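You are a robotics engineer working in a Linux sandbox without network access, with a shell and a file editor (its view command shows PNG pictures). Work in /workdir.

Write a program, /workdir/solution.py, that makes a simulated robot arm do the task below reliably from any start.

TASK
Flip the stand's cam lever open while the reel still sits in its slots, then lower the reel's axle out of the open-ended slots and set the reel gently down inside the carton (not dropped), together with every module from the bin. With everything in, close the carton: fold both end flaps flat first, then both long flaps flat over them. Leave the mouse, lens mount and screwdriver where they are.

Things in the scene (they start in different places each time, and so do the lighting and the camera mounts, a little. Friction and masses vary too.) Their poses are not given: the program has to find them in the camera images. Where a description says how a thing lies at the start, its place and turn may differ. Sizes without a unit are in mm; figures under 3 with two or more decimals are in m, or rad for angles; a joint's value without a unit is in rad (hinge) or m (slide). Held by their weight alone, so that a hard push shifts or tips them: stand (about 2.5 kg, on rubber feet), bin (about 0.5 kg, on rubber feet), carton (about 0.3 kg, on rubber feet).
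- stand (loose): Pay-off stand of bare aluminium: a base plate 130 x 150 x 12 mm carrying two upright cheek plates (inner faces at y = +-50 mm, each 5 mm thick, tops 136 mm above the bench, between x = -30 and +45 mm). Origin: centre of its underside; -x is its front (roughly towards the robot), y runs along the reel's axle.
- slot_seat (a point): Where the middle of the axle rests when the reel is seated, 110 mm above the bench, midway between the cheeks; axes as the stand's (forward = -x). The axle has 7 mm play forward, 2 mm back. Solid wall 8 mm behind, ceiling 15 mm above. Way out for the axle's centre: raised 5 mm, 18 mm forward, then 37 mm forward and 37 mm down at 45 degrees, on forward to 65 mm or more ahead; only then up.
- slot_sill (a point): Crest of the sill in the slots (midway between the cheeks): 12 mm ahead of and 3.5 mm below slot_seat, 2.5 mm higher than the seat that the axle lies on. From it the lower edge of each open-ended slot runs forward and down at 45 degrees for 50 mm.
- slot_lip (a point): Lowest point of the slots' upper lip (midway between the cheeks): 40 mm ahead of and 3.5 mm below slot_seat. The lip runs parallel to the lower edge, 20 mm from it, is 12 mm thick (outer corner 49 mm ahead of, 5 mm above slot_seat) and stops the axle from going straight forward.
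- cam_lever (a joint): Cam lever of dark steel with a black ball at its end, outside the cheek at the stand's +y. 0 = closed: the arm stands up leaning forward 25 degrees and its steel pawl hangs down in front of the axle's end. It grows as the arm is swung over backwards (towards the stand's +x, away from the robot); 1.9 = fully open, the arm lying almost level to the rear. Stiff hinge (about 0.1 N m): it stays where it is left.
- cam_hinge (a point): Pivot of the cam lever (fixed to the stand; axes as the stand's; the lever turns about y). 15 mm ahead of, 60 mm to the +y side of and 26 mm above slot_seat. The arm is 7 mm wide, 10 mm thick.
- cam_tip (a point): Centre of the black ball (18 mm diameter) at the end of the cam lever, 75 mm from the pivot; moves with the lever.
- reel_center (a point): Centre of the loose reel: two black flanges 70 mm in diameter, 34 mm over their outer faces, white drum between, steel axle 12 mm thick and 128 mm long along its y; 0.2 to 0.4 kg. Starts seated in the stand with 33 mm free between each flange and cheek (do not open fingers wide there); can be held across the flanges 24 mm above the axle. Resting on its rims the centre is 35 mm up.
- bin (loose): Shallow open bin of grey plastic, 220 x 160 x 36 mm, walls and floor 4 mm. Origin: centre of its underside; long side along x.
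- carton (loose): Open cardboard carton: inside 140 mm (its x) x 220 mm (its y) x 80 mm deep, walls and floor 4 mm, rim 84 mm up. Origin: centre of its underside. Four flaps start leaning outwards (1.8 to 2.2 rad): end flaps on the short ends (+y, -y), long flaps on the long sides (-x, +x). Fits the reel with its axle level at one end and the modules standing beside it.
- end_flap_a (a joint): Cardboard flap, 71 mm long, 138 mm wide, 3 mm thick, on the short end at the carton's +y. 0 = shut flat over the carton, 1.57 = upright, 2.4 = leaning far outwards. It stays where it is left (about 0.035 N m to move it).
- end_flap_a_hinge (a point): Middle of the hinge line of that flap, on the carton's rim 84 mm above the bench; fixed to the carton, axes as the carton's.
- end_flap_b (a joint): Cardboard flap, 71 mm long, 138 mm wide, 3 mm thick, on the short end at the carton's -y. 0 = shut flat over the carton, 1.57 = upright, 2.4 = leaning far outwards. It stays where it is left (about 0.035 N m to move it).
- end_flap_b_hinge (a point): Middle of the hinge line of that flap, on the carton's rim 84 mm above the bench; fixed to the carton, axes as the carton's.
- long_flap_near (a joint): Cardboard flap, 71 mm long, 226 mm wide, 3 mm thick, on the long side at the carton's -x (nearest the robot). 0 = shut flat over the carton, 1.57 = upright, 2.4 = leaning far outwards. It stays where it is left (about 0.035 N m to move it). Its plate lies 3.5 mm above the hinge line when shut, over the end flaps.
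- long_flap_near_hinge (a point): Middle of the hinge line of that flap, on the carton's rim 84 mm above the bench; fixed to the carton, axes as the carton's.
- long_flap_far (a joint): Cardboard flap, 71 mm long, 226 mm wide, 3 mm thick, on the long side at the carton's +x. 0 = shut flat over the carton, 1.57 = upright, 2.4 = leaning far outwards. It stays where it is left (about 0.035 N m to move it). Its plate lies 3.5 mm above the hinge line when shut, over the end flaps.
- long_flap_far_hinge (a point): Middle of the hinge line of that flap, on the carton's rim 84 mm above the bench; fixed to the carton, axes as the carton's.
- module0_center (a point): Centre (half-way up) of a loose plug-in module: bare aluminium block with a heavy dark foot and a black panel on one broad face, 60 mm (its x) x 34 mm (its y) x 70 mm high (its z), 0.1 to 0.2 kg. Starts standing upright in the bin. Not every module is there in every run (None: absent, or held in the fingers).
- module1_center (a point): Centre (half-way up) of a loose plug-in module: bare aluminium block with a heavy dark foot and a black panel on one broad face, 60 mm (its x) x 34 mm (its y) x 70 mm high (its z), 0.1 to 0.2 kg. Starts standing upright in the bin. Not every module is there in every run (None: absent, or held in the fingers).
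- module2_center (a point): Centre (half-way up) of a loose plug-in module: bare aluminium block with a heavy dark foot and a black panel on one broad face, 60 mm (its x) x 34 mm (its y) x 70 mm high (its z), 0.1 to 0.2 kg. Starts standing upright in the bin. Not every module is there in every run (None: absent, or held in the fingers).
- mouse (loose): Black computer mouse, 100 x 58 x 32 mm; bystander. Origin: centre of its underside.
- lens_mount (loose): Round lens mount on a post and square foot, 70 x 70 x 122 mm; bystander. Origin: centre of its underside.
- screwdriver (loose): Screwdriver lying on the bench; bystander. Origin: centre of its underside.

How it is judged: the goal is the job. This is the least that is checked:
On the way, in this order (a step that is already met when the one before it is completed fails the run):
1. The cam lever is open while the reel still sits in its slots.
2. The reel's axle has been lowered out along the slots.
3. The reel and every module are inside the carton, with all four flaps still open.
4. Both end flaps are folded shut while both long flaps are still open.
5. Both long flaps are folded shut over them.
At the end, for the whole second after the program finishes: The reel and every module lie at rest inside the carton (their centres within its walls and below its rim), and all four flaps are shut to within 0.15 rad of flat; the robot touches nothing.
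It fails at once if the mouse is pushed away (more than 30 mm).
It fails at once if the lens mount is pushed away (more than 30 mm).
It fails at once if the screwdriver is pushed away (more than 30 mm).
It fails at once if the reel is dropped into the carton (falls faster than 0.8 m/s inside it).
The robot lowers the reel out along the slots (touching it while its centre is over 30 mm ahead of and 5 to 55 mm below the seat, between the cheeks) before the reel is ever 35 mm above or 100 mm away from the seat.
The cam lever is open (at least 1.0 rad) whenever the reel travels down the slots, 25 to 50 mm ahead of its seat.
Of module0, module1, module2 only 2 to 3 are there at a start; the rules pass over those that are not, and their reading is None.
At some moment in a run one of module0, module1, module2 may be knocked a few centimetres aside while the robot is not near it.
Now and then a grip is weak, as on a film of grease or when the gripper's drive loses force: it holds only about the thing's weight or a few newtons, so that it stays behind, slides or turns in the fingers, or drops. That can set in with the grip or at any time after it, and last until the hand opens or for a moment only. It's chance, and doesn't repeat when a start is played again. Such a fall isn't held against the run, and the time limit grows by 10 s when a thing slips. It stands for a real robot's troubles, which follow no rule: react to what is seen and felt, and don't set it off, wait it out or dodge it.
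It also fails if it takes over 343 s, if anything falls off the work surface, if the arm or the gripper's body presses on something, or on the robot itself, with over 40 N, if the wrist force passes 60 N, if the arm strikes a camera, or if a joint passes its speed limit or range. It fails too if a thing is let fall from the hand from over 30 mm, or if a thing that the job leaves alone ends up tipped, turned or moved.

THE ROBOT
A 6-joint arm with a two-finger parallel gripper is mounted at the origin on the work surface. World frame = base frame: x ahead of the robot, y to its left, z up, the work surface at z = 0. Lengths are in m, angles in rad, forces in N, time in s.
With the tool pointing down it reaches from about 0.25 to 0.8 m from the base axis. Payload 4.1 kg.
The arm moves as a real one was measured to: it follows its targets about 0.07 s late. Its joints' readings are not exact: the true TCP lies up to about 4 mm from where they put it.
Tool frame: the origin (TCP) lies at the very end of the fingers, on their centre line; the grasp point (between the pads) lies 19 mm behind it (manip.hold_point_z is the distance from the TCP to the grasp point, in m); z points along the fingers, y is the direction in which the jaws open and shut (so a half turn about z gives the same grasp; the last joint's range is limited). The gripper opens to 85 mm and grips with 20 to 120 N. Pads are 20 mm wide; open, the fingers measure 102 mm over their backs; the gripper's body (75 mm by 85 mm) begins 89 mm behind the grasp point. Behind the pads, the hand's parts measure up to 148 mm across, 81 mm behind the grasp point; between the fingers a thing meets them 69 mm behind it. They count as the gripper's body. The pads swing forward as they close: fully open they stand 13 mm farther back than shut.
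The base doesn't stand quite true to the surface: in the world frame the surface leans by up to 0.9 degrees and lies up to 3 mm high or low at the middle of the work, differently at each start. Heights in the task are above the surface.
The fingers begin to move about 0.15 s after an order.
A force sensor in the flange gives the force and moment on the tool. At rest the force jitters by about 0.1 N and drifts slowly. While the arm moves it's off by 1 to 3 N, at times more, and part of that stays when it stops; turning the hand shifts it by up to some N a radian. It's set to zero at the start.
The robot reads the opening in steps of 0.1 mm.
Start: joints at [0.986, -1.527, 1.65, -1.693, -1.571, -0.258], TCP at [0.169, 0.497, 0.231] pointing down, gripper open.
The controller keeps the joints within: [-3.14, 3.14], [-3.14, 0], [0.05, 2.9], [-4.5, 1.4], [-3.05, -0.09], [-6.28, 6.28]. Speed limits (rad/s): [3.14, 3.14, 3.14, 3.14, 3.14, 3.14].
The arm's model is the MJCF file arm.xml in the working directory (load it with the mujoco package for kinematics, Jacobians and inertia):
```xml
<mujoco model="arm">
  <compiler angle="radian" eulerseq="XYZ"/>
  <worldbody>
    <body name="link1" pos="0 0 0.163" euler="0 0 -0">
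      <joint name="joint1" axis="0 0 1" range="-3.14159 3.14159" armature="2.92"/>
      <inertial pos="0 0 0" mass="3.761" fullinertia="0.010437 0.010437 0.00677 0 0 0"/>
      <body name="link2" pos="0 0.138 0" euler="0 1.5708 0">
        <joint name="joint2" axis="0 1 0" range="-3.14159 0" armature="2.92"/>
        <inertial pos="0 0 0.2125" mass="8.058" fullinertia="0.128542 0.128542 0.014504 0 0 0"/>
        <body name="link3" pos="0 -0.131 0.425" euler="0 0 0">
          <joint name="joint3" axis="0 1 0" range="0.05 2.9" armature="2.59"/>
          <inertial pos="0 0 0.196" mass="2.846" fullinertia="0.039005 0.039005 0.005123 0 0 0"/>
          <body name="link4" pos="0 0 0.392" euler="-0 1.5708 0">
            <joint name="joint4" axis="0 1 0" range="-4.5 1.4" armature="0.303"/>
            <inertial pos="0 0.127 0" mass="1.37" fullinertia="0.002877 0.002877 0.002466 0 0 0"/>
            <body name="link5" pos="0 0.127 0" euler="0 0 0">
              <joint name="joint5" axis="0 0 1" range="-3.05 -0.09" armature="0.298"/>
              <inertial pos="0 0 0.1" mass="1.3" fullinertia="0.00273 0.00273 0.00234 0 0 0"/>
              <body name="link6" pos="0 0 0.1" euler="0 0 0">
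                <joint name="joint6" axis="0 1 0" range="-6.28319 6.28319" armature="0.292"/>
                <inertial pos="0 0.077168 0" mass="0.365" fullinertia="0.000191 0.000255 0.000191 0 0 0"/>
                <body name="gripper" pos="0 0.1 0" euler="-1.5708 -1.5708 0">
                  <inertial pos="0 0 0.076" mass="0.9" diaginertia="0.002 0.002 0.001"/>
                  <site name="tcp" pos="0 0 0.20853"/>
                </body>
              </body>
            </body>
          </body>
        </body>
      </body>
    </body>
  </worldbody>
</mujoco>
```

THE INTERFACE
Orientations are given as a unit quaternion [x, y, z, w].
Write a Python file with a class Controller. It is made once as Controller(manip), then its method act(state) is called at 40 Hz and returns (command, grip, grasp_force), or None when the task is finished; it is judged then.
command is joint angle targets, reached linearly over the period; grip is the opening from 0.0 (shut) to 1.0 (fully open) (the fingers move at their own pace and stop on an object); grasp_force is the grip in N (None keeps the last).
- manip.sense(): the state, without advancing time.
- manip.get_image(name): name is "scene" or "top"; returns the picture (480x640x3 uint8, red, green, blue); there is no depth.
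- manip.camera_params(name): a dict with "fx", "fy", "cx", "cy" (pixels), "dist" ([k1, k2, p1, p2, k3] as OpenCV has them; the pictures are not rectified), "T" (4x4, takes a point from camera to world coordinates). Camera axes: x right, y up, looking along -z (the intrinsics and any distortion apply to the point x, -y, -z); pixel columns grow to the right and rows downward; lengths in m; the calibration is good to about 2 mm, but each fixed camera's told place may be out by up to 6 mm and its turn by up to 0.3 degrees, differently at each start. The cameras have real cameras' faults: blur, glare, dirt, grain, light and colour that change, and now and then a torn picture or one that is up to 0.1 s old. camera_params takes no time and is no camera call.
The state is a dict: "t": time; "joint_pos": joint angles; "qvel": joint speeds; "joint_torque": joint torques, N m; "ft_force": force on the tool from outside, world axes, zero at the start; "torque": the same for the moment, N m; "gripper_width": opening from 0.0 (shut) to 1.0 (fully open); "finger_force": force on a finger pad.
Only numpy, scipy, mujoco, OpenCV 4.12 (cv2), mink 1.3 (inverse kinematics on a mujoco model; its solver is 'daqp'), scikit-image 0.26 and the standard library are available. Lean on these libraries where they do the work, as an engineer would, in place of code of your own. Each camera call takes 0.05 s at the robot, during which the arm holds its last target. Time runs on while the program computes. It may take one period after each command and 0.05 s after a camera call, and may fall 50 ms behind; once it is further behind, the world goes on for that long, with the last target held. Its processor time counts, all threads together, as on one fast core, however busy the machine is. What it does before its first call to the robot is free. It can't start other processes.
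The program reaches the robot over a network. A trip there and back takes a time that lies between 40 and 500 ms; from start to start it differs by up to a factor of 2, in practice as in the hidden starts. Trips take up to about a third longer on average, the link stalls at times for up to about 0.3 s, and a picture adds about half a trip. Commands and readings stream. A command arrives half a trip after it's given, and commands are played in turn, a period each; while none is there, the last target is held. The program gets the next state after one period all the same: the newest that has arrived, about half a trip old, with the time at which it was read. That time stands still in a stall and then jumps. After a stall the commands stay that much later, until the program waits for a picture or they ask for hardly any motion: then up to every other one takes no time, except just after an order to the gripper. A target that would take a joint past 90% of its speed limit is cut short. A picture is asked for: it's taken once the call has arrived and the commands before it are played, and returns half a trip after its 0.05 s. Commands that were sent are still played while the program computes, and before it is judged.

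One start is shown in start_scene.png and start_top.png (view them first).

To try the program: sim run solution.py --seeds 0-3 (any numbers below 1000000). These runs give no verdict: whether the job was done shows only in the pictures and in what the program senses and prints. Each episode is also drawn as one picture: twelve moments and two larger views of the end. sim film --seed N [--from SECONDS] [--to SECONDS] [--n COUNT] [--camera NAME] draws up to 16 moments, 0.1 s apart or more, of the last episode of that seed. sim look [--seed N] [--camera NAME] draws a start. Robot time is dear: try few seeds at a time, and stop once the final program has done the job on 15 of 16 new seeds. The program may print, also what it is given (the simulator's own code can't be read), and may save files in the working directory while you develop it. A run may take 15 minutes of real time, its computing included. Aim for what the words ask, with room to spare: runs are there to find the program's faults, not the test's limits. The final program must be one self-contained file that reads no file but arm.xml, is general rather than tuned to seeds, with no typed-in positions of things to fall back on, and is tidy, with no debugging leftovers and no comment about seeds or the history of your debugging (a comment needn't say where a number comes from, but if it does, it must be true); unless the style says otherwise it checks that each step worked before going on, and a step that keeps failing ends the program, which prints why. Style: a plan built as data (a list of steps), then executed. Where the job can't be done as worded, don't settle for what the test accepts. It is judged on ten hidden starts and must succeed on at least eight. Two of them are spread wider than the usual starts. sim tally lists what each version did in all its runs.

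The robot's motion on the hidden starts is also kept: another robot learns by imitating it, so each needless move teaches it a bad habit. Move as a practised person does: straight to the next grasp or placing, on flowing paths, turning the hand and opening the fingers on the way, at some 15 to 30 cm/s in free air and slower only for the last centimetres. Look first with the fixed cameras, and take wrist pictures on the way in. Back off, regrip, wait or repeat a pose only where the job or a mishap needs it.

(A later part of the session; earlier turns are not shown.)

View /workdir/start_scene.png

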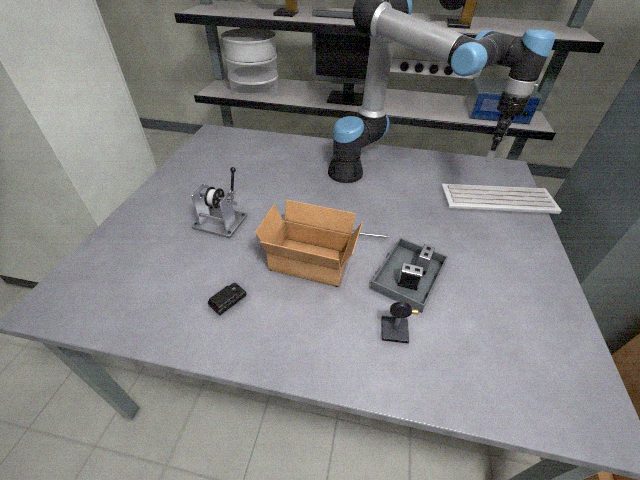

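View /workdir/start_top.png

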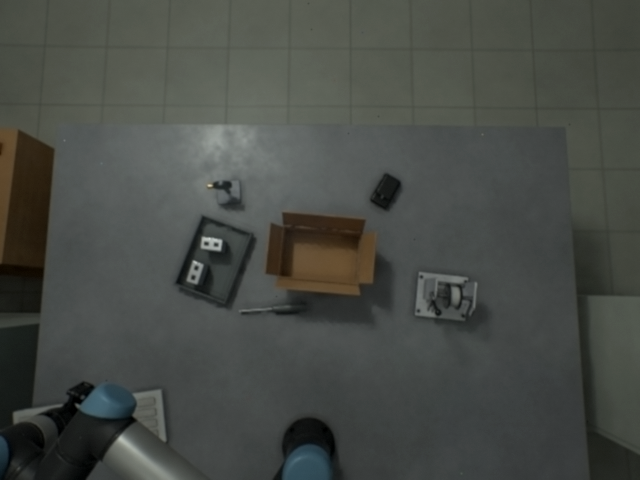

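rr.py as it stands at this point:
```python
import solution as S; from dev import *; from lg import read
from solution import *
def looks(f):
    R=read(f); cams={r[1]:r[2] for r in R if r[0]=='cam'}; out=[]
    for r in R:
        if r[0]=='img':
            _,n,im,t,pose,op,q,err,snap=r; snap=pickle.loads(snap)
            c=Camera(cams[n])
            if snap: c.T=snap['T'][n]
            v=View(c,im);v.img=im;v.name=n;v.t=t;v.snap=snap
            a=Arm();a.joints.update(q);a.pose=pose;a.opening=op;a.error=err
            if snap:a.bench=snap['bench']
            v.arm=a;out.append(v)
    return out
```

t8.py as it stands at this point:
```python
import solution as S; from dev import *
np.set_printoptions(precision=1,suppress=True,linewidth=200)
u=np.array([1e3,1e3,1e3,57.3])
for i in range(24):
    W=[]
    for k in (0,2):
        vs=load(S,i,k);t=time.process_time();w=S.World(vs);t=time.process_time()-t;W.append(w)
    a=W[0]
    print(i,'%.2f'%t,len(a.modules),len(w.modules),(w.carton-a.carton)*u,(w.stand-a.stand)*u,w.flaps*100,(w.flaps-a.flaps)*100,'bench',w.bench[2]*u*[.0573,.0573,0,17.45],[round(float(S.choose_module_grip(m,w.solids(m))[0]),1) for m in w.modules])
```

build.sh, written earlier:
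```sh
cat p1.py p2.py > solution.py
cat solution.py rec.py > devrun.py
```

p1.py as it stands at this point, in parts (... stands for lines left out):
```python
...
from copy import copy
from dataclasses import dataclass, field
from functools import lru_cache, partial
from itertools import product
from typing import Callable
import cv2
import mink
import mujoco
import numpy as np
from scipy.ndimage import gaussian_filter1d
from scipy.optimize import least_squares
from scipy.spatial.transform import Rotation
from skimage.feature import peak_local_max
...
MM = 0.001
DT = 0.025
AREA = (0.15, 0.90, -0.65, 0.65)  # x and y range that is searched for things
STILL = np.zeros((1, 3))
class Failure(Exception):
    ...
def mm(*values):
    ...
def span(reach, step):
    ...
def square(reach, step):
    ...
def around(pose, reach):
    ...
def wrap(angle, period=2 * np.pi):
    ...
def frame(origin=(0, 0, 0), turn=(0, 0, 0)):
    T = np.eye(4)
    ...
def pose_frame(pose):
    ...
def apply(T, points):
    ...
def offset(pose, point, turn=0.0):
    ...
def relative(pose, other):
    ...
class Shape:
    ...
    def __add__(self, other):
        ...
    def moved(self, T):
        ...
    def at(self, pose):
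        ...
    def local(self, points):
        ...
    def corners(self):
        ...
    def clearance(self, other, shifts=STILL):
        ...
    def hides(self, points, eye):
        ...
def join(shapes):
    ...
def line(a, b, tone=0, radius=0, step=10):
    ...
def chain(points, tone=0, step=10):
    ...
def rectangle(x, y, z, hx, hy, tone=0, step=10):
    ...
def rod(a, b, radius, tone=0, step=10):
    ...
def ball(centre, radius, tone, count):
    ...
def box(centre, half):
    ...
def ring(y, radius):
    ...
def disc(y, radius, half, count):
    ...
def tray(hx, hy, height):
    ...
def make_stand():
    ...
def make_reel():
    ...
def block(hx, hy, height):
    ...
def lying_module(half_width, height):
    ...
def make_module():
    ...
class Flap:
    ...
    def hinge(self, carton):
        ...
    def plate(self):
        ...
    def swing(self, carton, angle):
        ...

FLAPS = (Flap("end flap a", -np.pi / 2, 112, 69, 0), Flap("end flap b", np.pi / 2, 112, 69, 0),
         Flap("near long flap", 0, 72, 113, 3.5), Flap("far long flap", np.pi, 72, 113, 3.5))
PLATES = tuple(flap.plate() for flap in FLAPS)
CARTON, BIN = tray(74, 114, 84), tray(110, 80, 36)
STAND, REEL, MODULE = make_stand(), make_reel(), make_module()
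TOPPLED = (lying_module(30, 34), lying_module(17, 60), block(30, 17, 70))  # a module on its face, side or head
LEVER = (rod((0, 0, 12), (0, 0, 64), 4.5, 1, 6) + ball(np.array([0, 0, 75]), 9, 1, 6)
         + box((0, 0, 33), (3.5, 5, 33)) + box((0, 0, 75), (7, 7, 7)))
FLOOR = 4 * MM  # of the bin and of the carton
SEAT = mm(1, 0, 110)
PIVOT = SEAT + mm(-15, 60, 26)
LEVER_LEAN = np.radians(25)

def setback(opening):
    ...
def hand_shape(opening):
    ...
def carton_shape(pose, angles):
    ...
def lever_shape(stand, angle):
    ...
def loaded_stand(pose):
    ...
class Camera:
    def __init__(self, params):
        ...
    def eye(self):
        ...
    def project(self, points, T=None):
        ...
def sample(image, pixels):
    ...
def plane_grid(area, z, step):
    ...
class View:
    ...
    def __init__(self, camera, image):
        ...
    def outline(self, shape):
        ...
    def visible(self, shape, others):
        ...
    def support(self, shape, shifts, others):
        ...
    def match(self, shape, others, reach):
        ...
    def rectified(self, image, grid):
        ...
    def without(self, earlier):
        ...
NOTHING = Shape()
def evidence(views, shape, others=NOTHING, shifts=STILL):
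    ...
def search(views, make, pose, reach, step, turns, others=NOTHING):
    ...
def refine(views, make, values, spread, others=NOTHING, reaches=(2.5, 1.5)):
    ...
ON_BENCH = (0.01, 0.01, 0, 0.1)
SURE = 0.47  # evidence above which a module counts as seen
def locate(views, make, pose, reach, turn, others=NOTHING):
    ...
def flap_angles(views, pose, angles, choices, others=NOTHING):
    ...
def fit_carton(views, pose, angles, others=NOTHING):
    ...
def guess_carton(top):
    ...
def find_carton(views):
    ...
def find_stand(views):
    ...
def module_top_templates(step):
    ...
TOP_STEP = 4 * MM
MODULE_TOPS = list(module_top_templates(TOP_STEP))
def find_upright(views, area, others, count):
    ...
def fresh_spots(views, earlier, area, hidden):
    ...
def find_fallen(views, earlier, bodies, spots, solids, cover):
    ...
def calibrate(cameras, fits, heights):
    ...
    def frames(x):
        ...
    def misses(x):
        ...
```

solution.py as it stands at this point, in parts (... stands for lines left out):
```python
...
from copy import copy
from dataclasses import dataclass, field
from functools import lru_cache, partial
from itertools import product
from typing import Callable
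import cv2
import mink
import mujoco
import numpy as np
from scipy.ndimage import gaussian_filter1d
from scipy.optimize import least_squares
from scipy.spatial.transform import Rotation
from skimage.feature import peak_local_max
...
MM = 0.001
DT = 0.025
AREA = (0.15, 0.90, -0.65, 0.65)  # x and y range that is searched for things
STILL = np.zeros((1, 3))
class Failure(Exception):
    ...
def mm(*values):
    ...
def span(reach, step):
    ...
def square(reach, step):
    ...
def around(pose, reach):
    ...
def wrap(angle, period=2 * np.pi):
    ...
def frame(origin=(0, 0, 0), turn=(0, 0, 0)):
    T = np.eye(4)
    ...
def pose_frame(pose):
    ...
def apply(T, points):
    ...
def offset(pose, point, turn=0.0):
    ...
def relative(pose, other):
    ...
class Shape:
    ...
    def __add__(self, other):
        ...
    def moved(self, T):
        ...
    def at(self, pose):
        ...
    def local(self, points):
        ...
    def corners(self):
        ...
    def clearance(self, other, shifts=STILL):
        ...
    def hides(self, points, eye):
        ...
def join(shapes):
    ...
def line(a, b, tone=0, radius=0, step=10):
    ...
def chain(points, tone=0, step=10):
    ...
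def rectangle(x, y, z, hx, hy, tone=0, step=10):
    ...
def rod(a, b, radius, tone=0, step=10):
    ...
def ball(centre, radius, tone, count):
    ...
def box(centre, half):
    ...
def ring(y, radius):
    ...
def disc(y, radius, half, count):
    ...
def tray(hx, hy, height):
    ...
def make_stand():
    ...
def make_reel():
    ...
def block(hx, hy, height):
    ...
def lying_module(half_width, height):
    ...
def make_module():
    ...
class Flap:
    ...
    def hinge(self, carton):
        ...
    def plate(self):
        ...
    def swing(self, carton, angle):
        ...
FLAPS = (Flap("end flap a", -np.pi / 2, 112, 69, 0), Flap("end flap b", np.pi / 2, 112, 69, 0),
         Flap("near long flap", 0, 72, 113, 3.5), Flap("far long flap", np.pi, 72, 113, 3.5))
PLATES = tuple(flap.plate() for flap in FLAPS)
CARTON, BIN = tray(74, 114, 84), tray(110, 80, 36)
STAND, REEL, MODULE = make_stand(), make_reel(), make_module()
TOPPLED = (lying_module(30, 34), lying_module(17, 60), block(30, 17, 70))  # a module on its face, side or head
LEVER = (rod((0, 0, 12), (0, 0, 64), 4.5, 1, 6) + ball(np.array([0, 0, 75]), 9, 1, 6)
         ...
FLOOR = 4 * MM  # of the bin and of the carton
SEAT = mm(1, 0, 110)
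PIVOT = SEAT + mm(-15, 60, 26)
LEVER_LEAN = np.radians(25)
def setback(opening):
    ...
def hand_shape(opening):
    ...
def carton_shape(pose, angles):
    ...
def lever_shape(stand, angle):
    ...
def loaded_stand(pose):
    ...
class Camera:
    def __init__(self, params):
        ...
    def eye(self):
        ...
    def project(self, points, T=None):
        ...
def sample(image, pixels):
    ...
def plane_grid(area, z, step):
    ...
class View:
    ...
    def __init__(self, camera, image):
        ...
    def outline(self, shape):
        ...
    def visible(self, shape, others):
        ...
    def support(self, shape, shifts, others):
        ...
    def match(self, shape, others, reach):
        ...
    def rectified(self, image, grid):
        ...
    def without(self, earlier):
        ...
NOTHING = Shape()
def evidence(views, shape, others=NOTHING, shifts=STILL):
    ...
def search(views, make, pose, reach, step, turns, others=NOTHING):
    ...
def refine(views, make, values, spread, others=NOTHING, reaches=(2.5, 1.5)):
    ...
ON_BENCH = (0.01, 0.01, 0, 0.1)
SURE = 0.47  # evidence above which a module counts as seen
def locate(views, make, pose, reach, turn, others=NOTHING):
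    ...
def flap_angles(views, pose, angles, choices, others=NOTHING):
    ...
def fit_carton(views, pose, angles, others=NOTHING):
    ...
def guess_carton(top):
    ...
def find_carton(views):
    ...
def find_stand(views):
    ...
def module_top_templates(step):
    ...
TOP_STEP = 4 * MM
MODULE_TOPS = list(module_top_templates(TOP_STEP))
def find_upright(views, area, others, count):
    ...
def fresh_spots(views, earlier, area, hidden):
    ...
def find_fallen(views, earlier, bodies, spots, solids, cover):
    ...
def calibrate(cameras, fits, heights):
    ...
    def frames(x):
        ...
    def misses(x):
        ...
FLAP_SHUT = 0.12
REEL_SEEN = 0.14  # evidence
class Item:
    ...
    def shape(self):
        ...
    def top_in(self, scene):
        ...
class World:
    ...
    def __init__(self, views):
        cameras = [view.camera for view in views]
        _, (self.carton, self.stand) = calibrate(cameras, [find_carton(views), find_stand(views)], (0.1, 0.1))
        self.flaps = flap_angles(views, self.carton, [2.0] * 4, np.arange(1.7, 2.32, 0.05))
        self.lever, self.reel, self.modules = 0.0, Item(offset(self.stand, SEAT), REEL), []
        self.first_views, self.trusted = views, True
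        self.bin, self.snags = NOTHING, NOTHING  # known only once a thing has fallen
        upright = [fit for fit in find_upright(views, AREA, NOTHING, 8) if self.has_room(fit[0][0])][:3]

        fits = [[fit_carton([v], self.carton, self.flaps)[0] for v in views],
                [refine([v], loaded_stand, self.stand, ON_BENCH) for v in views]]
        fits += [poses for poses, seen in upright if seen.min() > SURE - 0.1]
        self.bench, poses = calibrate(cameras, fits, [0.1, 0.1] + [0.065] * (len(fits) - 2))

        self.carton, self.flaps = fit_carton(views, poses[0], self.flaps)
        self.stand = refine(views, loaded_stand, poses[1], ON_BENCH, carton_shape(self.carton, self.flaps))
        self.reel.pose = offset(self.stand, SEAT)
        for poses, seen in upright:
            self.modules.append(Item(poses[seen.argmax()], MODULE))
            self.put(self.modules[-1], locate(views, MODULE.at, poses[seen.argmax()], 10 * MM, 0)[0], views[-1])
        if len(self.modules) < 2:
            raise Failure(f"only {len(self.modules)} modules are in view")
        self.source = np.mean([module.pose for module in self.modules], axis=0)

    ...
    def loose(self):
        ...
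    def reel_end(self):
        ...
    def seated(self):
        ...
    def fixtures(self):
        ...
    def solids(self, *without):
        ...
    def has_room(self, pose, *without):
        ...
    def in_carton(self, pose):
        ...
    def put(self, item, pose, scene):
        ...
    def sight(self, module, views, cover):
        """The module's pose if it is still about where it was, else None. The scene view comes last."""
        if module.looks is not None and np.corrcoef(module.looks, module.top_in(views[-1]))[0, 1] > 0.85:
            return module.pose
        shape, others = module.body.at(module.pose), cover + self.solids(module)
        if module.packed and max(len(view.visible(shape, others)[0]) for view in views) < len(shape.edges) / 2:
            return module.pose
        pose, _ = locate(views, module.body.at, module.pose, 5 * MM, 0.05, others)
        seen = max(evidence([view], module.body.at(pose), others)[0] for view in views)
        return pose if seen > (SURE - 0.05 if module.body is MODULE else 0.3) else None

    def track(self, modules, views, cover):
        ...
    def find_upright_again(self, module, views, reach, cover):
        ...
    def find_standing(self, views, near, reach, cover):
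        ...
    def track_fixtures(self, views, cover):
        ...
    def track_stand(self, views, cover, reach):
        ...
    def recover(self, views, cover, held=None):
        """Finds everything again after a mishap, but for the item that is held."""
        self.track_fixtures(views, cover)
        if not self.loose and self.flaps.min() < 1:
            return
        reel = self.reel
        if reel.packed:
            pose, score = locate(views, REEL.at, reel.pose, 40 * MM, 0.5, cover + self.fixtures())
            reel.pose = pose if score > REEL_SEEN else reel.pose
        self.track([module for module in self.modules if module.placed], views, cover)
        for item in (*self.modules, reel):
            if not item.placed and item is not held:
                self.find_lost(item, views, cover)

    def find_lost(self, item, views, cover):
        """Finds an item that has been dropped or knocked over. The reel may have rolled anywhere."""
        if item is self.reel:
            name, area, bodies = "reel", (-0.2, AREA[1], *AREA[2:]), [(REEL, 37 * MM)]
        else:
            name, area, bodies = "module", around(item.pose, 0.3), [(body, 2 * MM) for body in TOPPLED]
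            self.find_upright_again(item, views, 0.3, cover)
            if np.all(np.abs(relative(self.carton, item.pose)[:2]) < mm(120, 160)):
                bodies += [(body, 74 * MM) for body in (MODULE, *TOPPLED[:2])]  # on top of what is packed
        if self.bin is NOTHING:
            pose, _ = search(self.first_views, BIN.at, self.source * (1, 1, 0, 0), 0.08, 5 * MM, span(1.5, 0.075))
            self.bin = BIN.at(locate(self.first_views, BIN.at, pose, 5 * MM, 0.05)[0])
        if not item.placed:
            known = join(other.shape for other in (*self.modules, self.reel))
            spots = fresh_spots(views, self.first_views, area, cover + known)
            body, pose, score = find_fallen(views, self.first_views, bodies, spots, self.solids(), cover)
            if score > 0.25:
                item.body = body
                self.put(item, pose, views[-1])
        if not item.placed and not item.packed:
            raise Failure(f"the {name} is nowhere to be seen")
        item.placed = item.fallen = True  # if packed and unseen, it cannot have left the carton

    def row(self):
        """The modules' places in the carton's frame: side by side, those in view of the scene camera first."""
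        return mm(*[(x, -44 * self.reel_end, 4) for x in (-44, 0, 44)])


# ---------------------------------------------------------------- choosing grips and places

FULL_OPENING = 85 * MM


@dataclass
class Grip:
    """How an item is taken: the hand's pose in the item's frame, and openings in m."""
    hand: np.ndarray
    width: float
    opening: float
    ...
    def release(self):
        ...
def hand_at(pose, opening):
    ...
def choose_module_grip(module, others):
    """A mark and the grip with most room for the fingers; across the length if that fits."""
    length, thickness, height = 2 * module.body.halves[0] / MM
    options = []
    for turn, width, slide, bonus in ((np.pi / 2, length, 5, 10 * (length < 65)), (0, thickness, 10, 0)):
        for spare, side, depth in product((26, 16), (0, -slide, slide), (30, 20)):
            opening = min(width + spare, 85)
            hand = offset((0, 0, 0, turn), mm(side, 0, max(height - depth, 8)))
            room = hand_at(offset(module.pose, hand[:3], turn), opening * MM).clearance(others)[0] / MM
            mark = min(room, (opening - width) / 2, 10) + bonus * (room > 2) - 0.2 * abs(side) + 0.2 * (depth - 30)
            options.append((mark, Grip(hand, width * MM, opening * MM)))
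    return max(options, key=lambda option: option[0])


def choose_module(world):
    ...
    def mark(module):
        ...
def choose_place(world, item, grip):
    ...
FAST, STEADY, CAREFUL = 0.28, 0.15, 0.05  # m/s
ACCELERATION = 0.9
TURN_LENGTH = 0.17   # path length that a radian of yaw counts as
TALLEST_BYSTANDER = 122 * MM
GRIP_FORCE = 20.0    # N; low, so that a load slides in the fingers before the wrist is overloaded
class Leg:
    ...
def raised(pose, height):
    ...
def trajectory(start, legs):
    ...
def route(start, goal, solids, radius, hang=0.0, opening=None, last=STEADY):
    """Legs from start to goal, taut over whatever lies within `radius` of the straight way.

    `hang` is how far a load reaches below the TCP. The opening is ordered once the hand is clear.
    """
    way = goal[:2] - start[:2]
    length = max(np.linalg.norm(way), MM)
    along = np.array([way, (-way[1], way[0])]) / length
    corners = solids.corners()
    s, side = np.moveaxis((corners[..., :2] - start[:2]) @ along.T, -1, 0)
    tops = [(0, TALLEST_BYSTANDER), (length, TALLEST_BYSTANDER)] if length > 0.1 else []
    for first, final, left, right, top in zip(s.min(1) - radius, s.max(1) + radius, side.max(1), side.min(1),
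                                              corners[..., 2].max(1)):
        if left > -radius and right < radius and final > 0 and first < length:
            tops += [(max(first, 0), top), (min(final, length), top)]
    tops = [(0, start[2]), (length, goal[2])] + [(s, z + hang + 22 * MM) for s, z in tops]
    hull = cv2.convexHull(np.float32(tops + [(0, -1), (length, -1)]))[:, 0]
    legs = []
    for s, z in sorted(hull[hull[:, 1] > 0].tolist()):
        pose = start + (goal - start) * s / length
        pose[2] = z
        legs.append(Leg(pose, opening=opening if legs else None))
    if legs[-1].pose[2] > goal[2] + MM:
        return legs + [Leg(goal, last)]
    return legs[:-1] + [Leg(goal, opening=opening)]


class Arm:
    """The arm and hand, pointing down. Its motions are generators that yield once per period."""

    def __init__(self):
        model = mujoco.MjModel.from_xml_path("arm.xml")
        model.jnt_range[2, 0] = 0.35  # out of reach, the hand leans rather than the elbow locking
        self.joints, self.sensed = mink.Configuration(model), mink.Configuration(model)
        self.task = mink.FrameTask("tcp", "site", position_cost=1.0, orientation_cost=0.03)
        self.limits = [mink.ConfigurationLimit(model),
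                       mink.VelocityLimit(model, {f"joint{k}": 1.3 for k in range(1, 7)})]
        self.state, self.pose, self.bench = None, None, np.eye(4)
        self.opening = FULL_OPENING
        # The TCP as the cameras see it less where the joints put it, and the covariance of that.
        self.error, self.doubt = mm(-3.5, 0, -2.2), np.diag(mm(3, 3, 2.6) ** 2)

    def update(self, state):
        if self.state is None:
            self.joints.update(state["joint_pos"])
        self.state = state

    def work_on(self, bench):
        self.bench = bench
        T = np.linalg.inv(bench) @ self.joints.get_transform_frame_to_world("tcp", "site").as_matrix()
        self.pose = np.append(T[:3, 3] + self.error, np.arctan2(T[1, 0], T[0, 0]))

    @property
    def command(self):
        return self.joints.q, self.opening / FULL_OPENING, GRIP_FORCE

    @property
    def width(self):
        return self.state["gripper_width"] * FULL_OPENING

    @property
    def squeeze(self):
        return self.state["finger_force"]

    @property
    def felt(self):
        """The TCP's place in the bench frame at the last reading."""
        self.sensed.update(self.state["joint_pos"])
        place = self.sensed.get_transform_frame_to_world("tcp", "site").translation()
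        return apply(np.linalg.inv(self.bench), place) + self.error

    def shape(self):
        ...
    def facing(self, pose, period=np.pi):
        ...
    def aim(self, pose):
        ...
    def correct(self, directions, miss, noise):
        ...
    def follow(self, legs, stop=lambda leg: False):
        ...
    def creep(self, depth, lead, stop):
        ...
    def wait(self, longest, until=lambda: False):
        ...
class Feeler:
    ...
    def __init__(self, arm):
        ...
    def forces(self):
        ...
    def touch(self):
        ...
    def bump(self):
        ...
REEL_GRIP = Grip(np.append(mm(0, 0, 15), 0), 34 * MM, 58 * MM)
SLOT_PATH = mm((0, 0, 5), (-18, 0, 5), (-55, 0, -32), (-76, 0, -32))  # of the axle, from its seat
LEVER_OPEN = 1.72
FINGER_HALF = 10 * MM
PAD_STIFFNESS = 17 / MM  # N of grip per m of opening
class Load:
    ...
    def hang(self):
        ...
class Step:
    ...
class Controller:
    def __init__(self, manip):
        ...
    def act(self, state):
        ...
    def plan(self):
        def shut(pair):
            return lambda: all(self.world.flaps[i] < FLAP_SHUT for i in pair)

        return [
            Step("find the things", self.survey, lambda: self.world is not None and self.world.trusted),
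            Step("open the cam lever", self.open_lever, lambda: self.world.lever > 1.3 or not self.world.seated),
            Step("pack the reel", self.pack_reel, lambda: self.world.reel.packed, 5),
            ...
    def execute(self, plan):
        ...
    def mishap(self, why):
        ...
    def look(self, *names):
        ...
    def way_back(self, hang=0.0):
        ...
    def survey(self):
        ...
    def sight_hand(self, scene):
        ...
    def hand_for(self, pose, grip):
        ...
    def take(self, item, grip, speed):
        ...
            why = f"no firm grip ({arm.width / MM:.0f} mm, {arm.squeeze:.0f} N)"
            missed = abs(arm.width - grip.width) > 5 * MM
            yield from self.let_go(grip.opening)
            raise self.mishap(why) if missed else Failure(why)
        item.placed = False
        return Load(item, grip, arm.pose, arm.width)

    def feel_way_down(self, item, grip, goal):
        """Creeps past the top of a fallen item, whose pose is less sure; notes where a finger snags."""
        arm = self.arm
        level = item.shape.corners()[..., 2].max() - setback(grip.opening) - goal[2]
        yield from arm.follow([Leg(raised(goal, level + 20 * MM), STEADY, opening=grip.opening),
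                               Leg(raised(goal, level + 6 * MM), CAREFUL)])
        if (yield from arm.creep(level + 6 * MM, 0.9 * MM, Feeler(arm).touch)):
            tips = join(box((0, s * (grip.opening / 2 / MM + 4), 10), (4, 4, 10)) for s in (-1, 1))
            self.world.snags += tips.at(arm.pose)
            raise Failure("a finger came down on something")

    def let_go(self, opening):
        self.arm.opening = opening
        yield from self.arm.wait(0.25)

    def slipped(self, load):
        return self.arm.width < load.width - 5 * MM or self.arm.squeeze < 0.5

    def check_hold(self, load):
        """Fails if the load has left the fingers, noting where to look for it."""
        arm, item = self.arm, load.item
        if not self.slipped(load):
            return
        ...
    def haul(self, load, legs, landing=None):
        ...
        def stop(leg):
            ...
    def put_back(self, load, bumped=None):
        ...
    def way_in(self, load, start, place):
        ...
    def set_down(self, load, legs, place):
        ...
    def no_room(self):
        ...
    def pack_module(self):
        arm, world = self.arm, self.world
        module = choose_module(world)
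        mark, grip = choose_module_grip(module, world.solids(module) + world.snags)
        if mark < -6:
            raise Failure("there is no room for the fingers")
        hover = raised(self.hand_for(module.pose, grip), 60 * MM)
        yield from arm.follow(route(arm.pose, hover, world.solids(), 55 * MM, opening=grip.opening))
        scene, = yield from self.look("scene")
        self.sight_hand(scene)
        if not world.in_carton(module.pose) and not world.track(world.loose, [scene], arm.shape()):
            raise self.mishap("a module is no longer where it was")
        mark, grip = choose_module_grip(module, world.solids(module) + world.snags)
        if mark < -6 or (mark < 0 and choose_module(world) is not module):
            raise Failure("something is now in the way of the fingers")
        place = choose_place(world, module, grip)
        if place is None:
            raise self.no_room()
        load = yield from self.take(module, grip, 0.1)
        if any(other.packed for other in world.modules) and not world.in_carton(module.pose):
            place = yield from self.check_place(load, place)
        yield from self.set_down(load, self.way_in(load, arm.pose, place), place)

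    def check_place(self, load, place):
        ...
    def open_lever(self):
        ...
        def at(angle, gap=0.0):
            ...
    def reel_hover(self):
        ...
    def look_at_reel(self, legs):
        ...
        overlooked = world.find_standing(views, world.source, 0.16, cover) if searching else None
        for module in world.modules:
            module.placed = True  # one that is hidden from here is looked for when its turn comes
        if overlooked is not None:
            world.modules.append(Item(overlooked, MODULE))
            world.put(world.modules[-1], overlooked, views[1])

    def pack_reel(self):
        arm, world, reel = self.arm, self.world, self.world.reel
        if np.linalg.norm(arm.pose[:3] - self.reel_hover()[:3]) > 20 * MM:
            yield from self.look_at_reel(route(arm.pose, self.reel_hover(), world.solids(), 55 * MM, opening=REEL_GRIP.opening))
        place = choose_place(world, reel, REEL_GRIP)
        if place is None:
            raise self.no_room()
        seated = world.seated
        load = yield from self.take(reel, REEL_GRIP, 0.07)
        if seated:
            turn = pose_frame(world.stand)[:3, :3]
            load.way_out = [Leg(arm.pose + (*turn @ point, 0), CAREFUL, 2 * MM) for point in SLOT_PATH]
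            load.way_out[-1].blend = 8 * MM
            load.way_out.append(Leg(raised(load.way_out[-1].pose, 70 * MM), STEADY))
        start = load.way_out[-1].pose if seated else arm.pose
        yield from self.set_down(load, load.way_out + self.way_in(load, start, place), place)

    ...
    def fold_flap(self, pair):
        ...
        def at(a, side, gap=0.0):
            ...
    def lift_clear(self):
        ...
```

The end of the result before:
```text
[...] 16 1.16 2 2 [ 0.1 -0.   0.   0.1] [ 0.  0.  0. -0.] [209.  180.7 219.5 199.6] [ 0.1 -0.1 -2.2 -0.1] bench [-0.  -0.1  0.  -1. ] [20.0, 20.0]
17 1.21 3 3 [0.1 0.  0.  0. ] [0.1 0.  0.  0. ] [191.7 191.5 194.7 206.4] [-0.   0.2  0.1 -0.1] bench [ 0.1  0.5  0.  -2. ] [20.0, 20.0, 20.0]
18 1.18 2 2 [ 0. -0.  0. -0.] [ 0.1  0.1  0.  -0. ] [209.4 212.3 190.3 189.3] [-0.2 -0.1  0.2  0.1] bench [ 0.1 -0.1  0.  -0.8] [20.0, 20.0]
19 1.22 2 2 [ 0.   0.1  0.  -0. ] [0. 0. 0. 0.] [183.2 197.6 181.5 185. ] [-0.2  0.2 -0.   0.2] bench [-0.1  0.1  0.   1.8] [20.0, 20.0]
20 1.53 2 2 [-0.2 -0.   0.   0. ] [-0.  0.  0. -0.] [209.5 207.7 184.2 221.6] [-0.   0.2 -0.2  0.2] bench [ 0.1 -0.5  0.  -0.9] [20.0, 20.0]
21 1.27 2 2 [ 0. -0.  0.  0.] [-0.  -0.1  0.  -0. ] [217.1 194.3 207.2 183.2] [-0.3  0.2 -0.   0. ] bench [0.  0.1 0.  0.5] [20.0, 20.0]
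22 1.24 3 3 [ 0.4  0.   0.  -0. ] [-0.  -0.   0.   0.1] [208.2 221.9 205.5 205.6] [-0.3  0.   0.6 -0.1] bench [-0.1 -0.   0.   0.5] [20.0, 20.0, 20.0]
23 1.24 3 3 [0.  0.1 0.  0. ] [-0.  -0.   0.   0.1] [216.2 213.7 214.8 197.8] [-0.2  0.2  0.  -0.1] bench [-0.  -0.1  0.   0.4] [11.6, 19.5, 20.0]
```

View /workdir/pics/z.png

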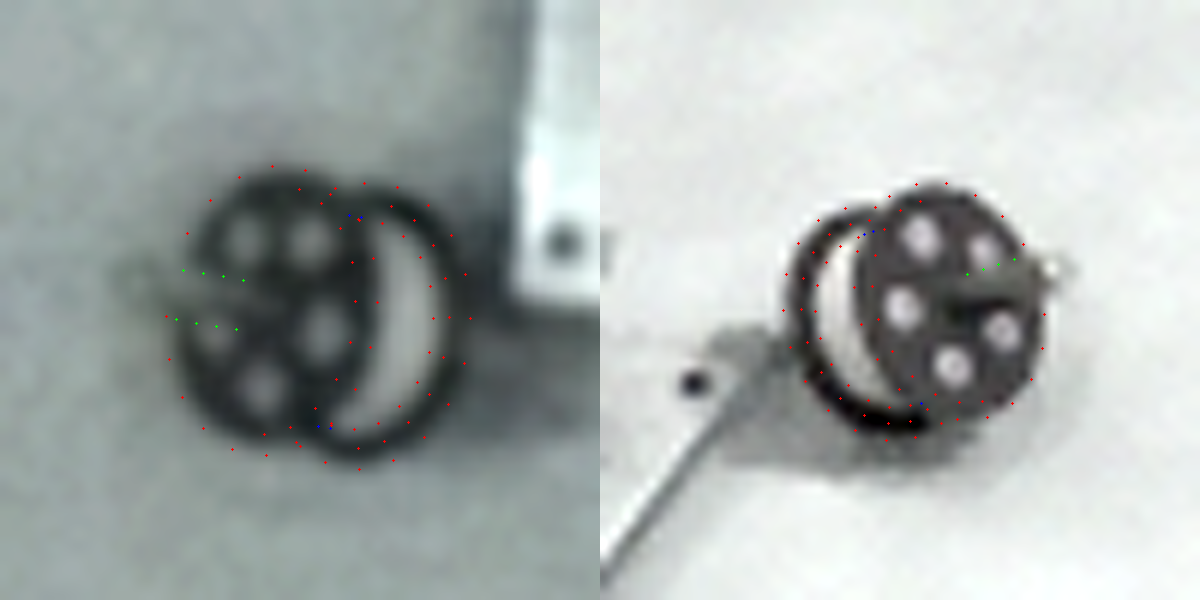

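```bash
cd /workdir && export OMP_NUM_THREADS=1 OPENBLAS_NUM_THREADS=1 && cat > t29.py <<'E'
from rr import *
import glob,os
np.set_printoptions(precision=3,suppress=True,linewidth=250)
for f in sorted(glob.glob('runs/*.pkl'),key=os.path.getmtime):
    R=[r for r in read(f[5:-4]) if r[0]=='st']
    F=np.array([r[1]['ft_force'] for r in R]);M=np.array([r[1]['torque'] for r in R])
    k=np.linalg.norm(F[:,:2],axis=1).argmax()
    if np.linalg.norm(F[k,:2])>9: print(f,R[k][1]['t'],F[k],M[k],R[k][-1])
old=Shape.hides
def h4(self,points,eye):
    start=self.local(points);ray=self.local(eye[None])-start+1e-9;half=np.maximum(self.halves[:,None]-MM,.3*MM)
    a,b=(-half-start)/ray,(half-start)/ray;e,l=np.minimum(a,b).max(2),np.maximum(a,b).min(2);return((e<l)&(l>.004)).any(0)
for f in ['834116270','833347166','833032284','959695729','963567397','980921040']:
  for scene in [v for v in looks(f) if v.snap and v.name=='scene'][:3]:
    o=[]
    for h in (h4,old):
        Shape.hides=h;arm=scene.arm;s=scene.snap;solids=carton_shape(s['carton'],s['flaps'])+STAND.at(s['stand'])
        ray=scene.camera.eye-arm.pose[:3]-(0,0,.1);across=np.linalg.svd(ray[None])[2][1:]
        hand,shifts=hand_at(arm.pose,arm.opening),square(14*MM,2*MM)[:,:2]
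        miss=shifts[evidence([scene],hand,solids,shifts@across).argmax()]
        miss=refine([scene],lambda m:hand.moved(frame(m@across)),miss,mm(5,5),solids)
        o+=[miss*1e3,evidence([scene],hand.moved(frame(miss@across)),solids)]
    print(f,*o)
E
python t29.py
```

```text
runs/9142061549.pkl 8.5833 [-9.977 -1.802 40.234] [-0.501  3.428 -0.077] pack_module/carry/let_go/wait
runs/9290700369.pkl 49.3167 [-11.722   0.052  13.738] [0.049 3.242 0.014] fold_next/follow
runs/9734773049.pkl 40.9333 [ -7.08  -25.595  54.27 ] [-7.909  1.569  0.091] survey/draw_back/follow
runs/9734906399.pkl 48.5333 [8.981 6.735 1.835] [ 0.883 -1.217 -0.045] survey/draw_back/follow
runs/9734896749.pkl 46.625 [  1.959 -14.496  -0.626] [-0.538 -0.12  -0.108] survey/draw_back/follow
runs/9810163106.pkl 43.1083 [  1.332 -12.031   6.964] [-2.863 -0.064 -0.207] fold_flap/follow
runs/9734842241.pkl 33.0167 [-9.416 -1.102  4.381] [-0.222  1.173 -0.016] open_lever/look_at_reel/follow
runs/9893116413.pkl 34.8583 [-1.454 12.785  2.109] [ 1.666 -0.158 -0.058] pack_reel/take/wait
runs/155581953.pkl 44.4583 [-12.994   1.367  15.877] [0.241 2.219 0.081] fold_flap/follow
runs/155592160.pkl 55.4417 [-11.049   4.807  22.331] [ 1.235  2.443 -0.002] check_carton/follow
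runs/155581937.pkl 12.3833 [ 1.234 -9.142 -0.766] [-0.84   0.116  0.132] pack_module/follow
runs/155617544.pkl 49.7 [  0.38  -14.391   1.13 ] [-0.598  0.001 -0.114] fold_flap/follow
runs/250486627.pkl 15.75 [-14.871   1.5    55.294] [-0.114  4.287  0.06 ] pack_module/carry/follow
runs/271329393.pkl 53.55 [11.381  0.102  4.04 ] [-0.033 -1.579 -0.188] fold_flap/follow
runs/834116270.pkl 48.025 [-10.358   1.916  17.923] [0.259 2.654 0.022] fold_flap/follow
runs/833347166.pkl 55.4833 [-10.437   1.326  20.385] [0.089 3.023 0.003] lift_clear/follow
runs/834346048.pkl 40.9667 [ 0.831 -9.506 -1.628] [-0.895  0.199  0.163] pack_module/check_place/haul/follow
runs/959695729.pkl 42.2667 [-13.007   2.52    9.851] [ 0.03   2.784 -0.114] fold_flap/follow
runs/1139585660.pkl 28.1083 [-4.635  8.445  1.573] [ 1.478  0.553 -0.115] pack_module/take/wait
runs/1287125116.pkl 49.1417 [-11.198  -1.408  15.973] [0.262 2.548 0.076] lift_clear/follow
runs/2000432093.pkl 8.0417 [-0.607 -9.679  3.658] [-1.725  0.446 -0.026] pack_reel/take/wait
834116270 [-3.256  5.546] [0.621] [-3.249  5.564] [0.627]
834116270 [ 1.48  -0.047] [0.482] [ 1.519 -0.072] [0.479]
834116270 [ 0.109 -0.272] [0.36] [ 0.15  -0.196] [0.331]
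833347166 [3.117 0.088] [0.572] [3.047 0.21 ] [0.574]
833347166 [0.883 2.908] [0.446] [0.912 2.933] [0.445]
833347166 [-0.195  0.556] [0.485] [-0.222  0.525] [0.482]
833032284 [2.119 0.461] [0.577] [2.197 0.402] [0.596]
833032284 [ 0.003 -2.069] [0.449] [-0.003 -2.012] [0.473]
833032284 [ 0.608 -0.604] [0.331] [ 0.609 -0.658] [0.344]
959695729 [ 1.265 -1.521] [0.397] [ 1.279 -1.477] [0.425]
959695729 [-0.801  2.029] [0.393] [-0.812  2.004] [0.433]
959695729 [ 0.405 -0.047] [0.543] [ 0.423 -0.06 ] [0.545]
963567397 [2.822 2.677] [0.762] [2.827 2.677] [0.765]
963567397 [-0.413 -0.728] [0.402] [-0.455 -0.757] [0.437]
963567397 [ 0.985 -0.376] [0.402] [ 0.778 -0.494] [0.44]
980921040 [ 2.642 -2.074] [0.394] [ 2.718 -2.123] [0.408]
980921040 [ 0.716 -0.77 ] [0.384] [ 0.791 -0.714] [0.401]
980921040 [ 0.301 -0.614] [0.459] [ 0.313 -0.628] [0.451]
```

```bash
cd /workdir && export OMP_NUM_THREADS=1 OPENBLAS_NUM_THREADS=1 && python - <<'E'
s=open('p1.py').read()
def rep(a,b):
    global s
    assert s.count(a)==1,(s.count(a),a); s=s.replace(a,b)
rep('''LEVER = (rod''','''TILTED_REEL = REEL.moved(frame(turn=(np.arctan2(35 - 6, 64 - 17), 0, 0)))  # on one rim and the axle's -y end
LEVER = (rod''')
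open('p1.py','w').write(s)
s=open('p2.py').read()
rep('''        self.first_views, self.trusted = views, True
        self.bin, self.snags = NOTHING, NOTHING  # known only once a thing has fallen
''','''        self.first_views, self.trusted = views, True
        self.bin = NOTHING  # looked for only once a thing has fallen
''')
s=s.replace(' + world.snags','')
rep('''[(REEL, 37 * MM)]''','''[(REEL, 37 * MM), (TILTED_REEL, 40 * MM)]''')
rep('''        if module.looks is not None and np.corrcoef''','''        if module.fallen:
            return module.pose
        if module.looks is not None and np.corrcoef''')
rep('''        return pose if seen > (SURE - 0.05 if module.body is MODULE else 0.3) else None''','''        return pose if seen > (SURE - 0.05 if module.body is MODULE else 0.3) else None''')
rep('''        reel = self.reel
        if reel.packed:
            pose, score = locate(views, REEL.at, reel.pose''','''        reel = self.reel
        for item in (*self.modules, reel):
            item.placed = item.placed and not item.fallen
        if reel.packed and reel.placed:
            pose, score = locate(views, REEL.at, reel.pose''')
rep('''            room = hand_at(offset(module.pose, hand[:3], turn), opening * MM).clearance(others)[0] / MM
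''','''            room = hand_at(offset(module.pose, hand[:3], turn), opening * MM).clearance(others, DESCENT).min() / MM
''')
rep('''FULL_OPENING = 85 * MM
''','''FULL_OPENING = 85 * MM
DESCENT = np.outer(np.arange(0, 0.13, 0.02), (0, 0, 1))  # the heights that the hand comes down through
''')
a=s.index('    def feel_way_down');b=s.index('    def let_go')
s=s[:a]+'''    def feel_way_down(self, item, grip, goal):
        """Creeps down round a fallen item, whose pose is less sure.

        If a finger lands on it, it is taken to lie farther towards that finger.
        """
        arm = self.arm
        gap = item.shape.corners()[..., 2].max() - setback(grip.opening) - goal[2] + 6 * MM
        yield from arm.follow([Leg(raised(goal, gap + 15 * MM), STEADY, opening=grip.opening),
                               Leg(raised(goal, gap), CAREFUL)])
        yield from arm.wait(0.5)
        free = arm.moment
        if (yield from arm.creep(gap, 0.9 * MM, Feeler(arm).touch)):
            yield from arm.wait(0.3)
            along, jaws = pose_frame(arm.pose)[:3, :2].T
            item.pose = item.pose + (*np.sign((arm.moment - free) @ along) * 7 * MM * jaws, 0)
            raise Failure("a finger came down on it")

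'''+s[b:]
rep('''    @property
    def felt(self):''','''    @property
    def moment(self):
        """The moment on the hand about its fingertips, some 0.2 m below the sensor."""
        return self.state["torque"] - np.cross((0, 0, -0.2), self.state["ft_force"])

    @property
    def felt(self):''')
rep('''    def pack_reel(self):
        arm, world, reel = self.arm, self.world, self.world.reel
''','''    def level_reel(self):
        """Tips a reel that has fallen aslant back onto both rims, by the raised end of its axle."""
        arm, world, reel = self.arm, self.world, self.world.reel
        pressed = self.hand_for(reel.pose, Grip(np.append(mm(0, 49, 13), np.pi / 2), 0, 0))
        if hand_at(pressed, 0).clearance(world.solids(reel), DESCENT).min() < 2 * MM:
            raise Failure("there is no room for the fingers")
        yield from arm.follow(route(arm.pose, raised(pressed, 40 * MM), world.solids(), 25 * MM, opening=0.0)
                              + [Leg(pressed, CAREFUL)])
        world.trusted = False

    def pack_reel(self):
        arm, world, reel = self.arm, self.world, self.world.reel
''')
rep('''            Step("pack the reel"''','''            Step("level a fallen reel", self.level_reel, lambda: self.world.reel.body is REEL or self.world.reel.packed),
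            Step("pack the reel"''')
rep('''        place = choose_place(world, reel, REEL_GRIP)
''','''        if reel.fallen and hand_at(self.hand_for(reel.pose, REEL_GRIP), REEL_GRIP.opening).clearance(
                world.solids(reel), DESCENT).min() < 2 * MM:
            raise Failure("there is no room for the fingers")
        place = choose_place(world, reel, REEL_GRIP)
''')
open('p2.py','w').write(s)
E
grep -n "mark" p2.py | head -30; sh build.sh; python t8.py | awk '{print $1,$(NF-2),$(NF-1),$NF}' | tr '\n' ';'
```

```text
222:    """A mark and the grip with most room for the fingers; across the length if that fits."""
230:            mark = min(room, (opening - width) / 2, 10) + bonus * (room > 2) - 0.2 * abs(side) + 0.2 * (depth - 30)
231:            options.append((mark, Grip(hand, width * MM, opening * MM)))
241:    def mark(module):
246:    return max(world.loose, key=mark)
265:        marks = np.minimum(room, enough) - 0.1 * detour - 2 * MM * abs(turn) - (room < 4 * MM)
266:        best = marks.argmax()
267:        options.append((marks[best], room[best], pose + (*shifts[best], 0)))
738:        mark, grip = choose_module_grip(module, world.solids(module))
739:        if mark < -6:
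747:        mark, grip = choose_module_grip(module, world.solids(module))
748:        if mark < -6 or (mark < 0 and choose_module(world) is not module):
0 [20.0, 20.0, 20.0];1 [20.0, 20.0, 20.0];2 -0.7] [20.0, 20.0];3 -1.] [20.0, 20.0];4 [20.0, 20.0, 20.0];5 [20.0, 20.0, 20.0];6 ] [20.0, 20.0];7 [20.0, 20.0, 20.0];8 -1.2] [20.0, 20.0];9 2.2] [20.0, 20.0];10 -1.4] [16.9, 20.0];11 0.3] [20.0, 20.0];12 [20.0, 20.0, 20.0];13 [20.0, 18.0, 20.0];14 -0.6] [20.0, 20.0];15 [20.0, 20.0, 20.0];16 ] [20.0, 20.0];17 [20.0, 20.0, 20.0];18 -0.8] [20.0, 20.0];19 1.8] [20.0, 20.0];20 -0.9] [20.0, 20.0];21 0.5] [20.0, 20.0];22 [20.0, 20.0, 20.0];23 [11.6, 19.5, 20.0];
```

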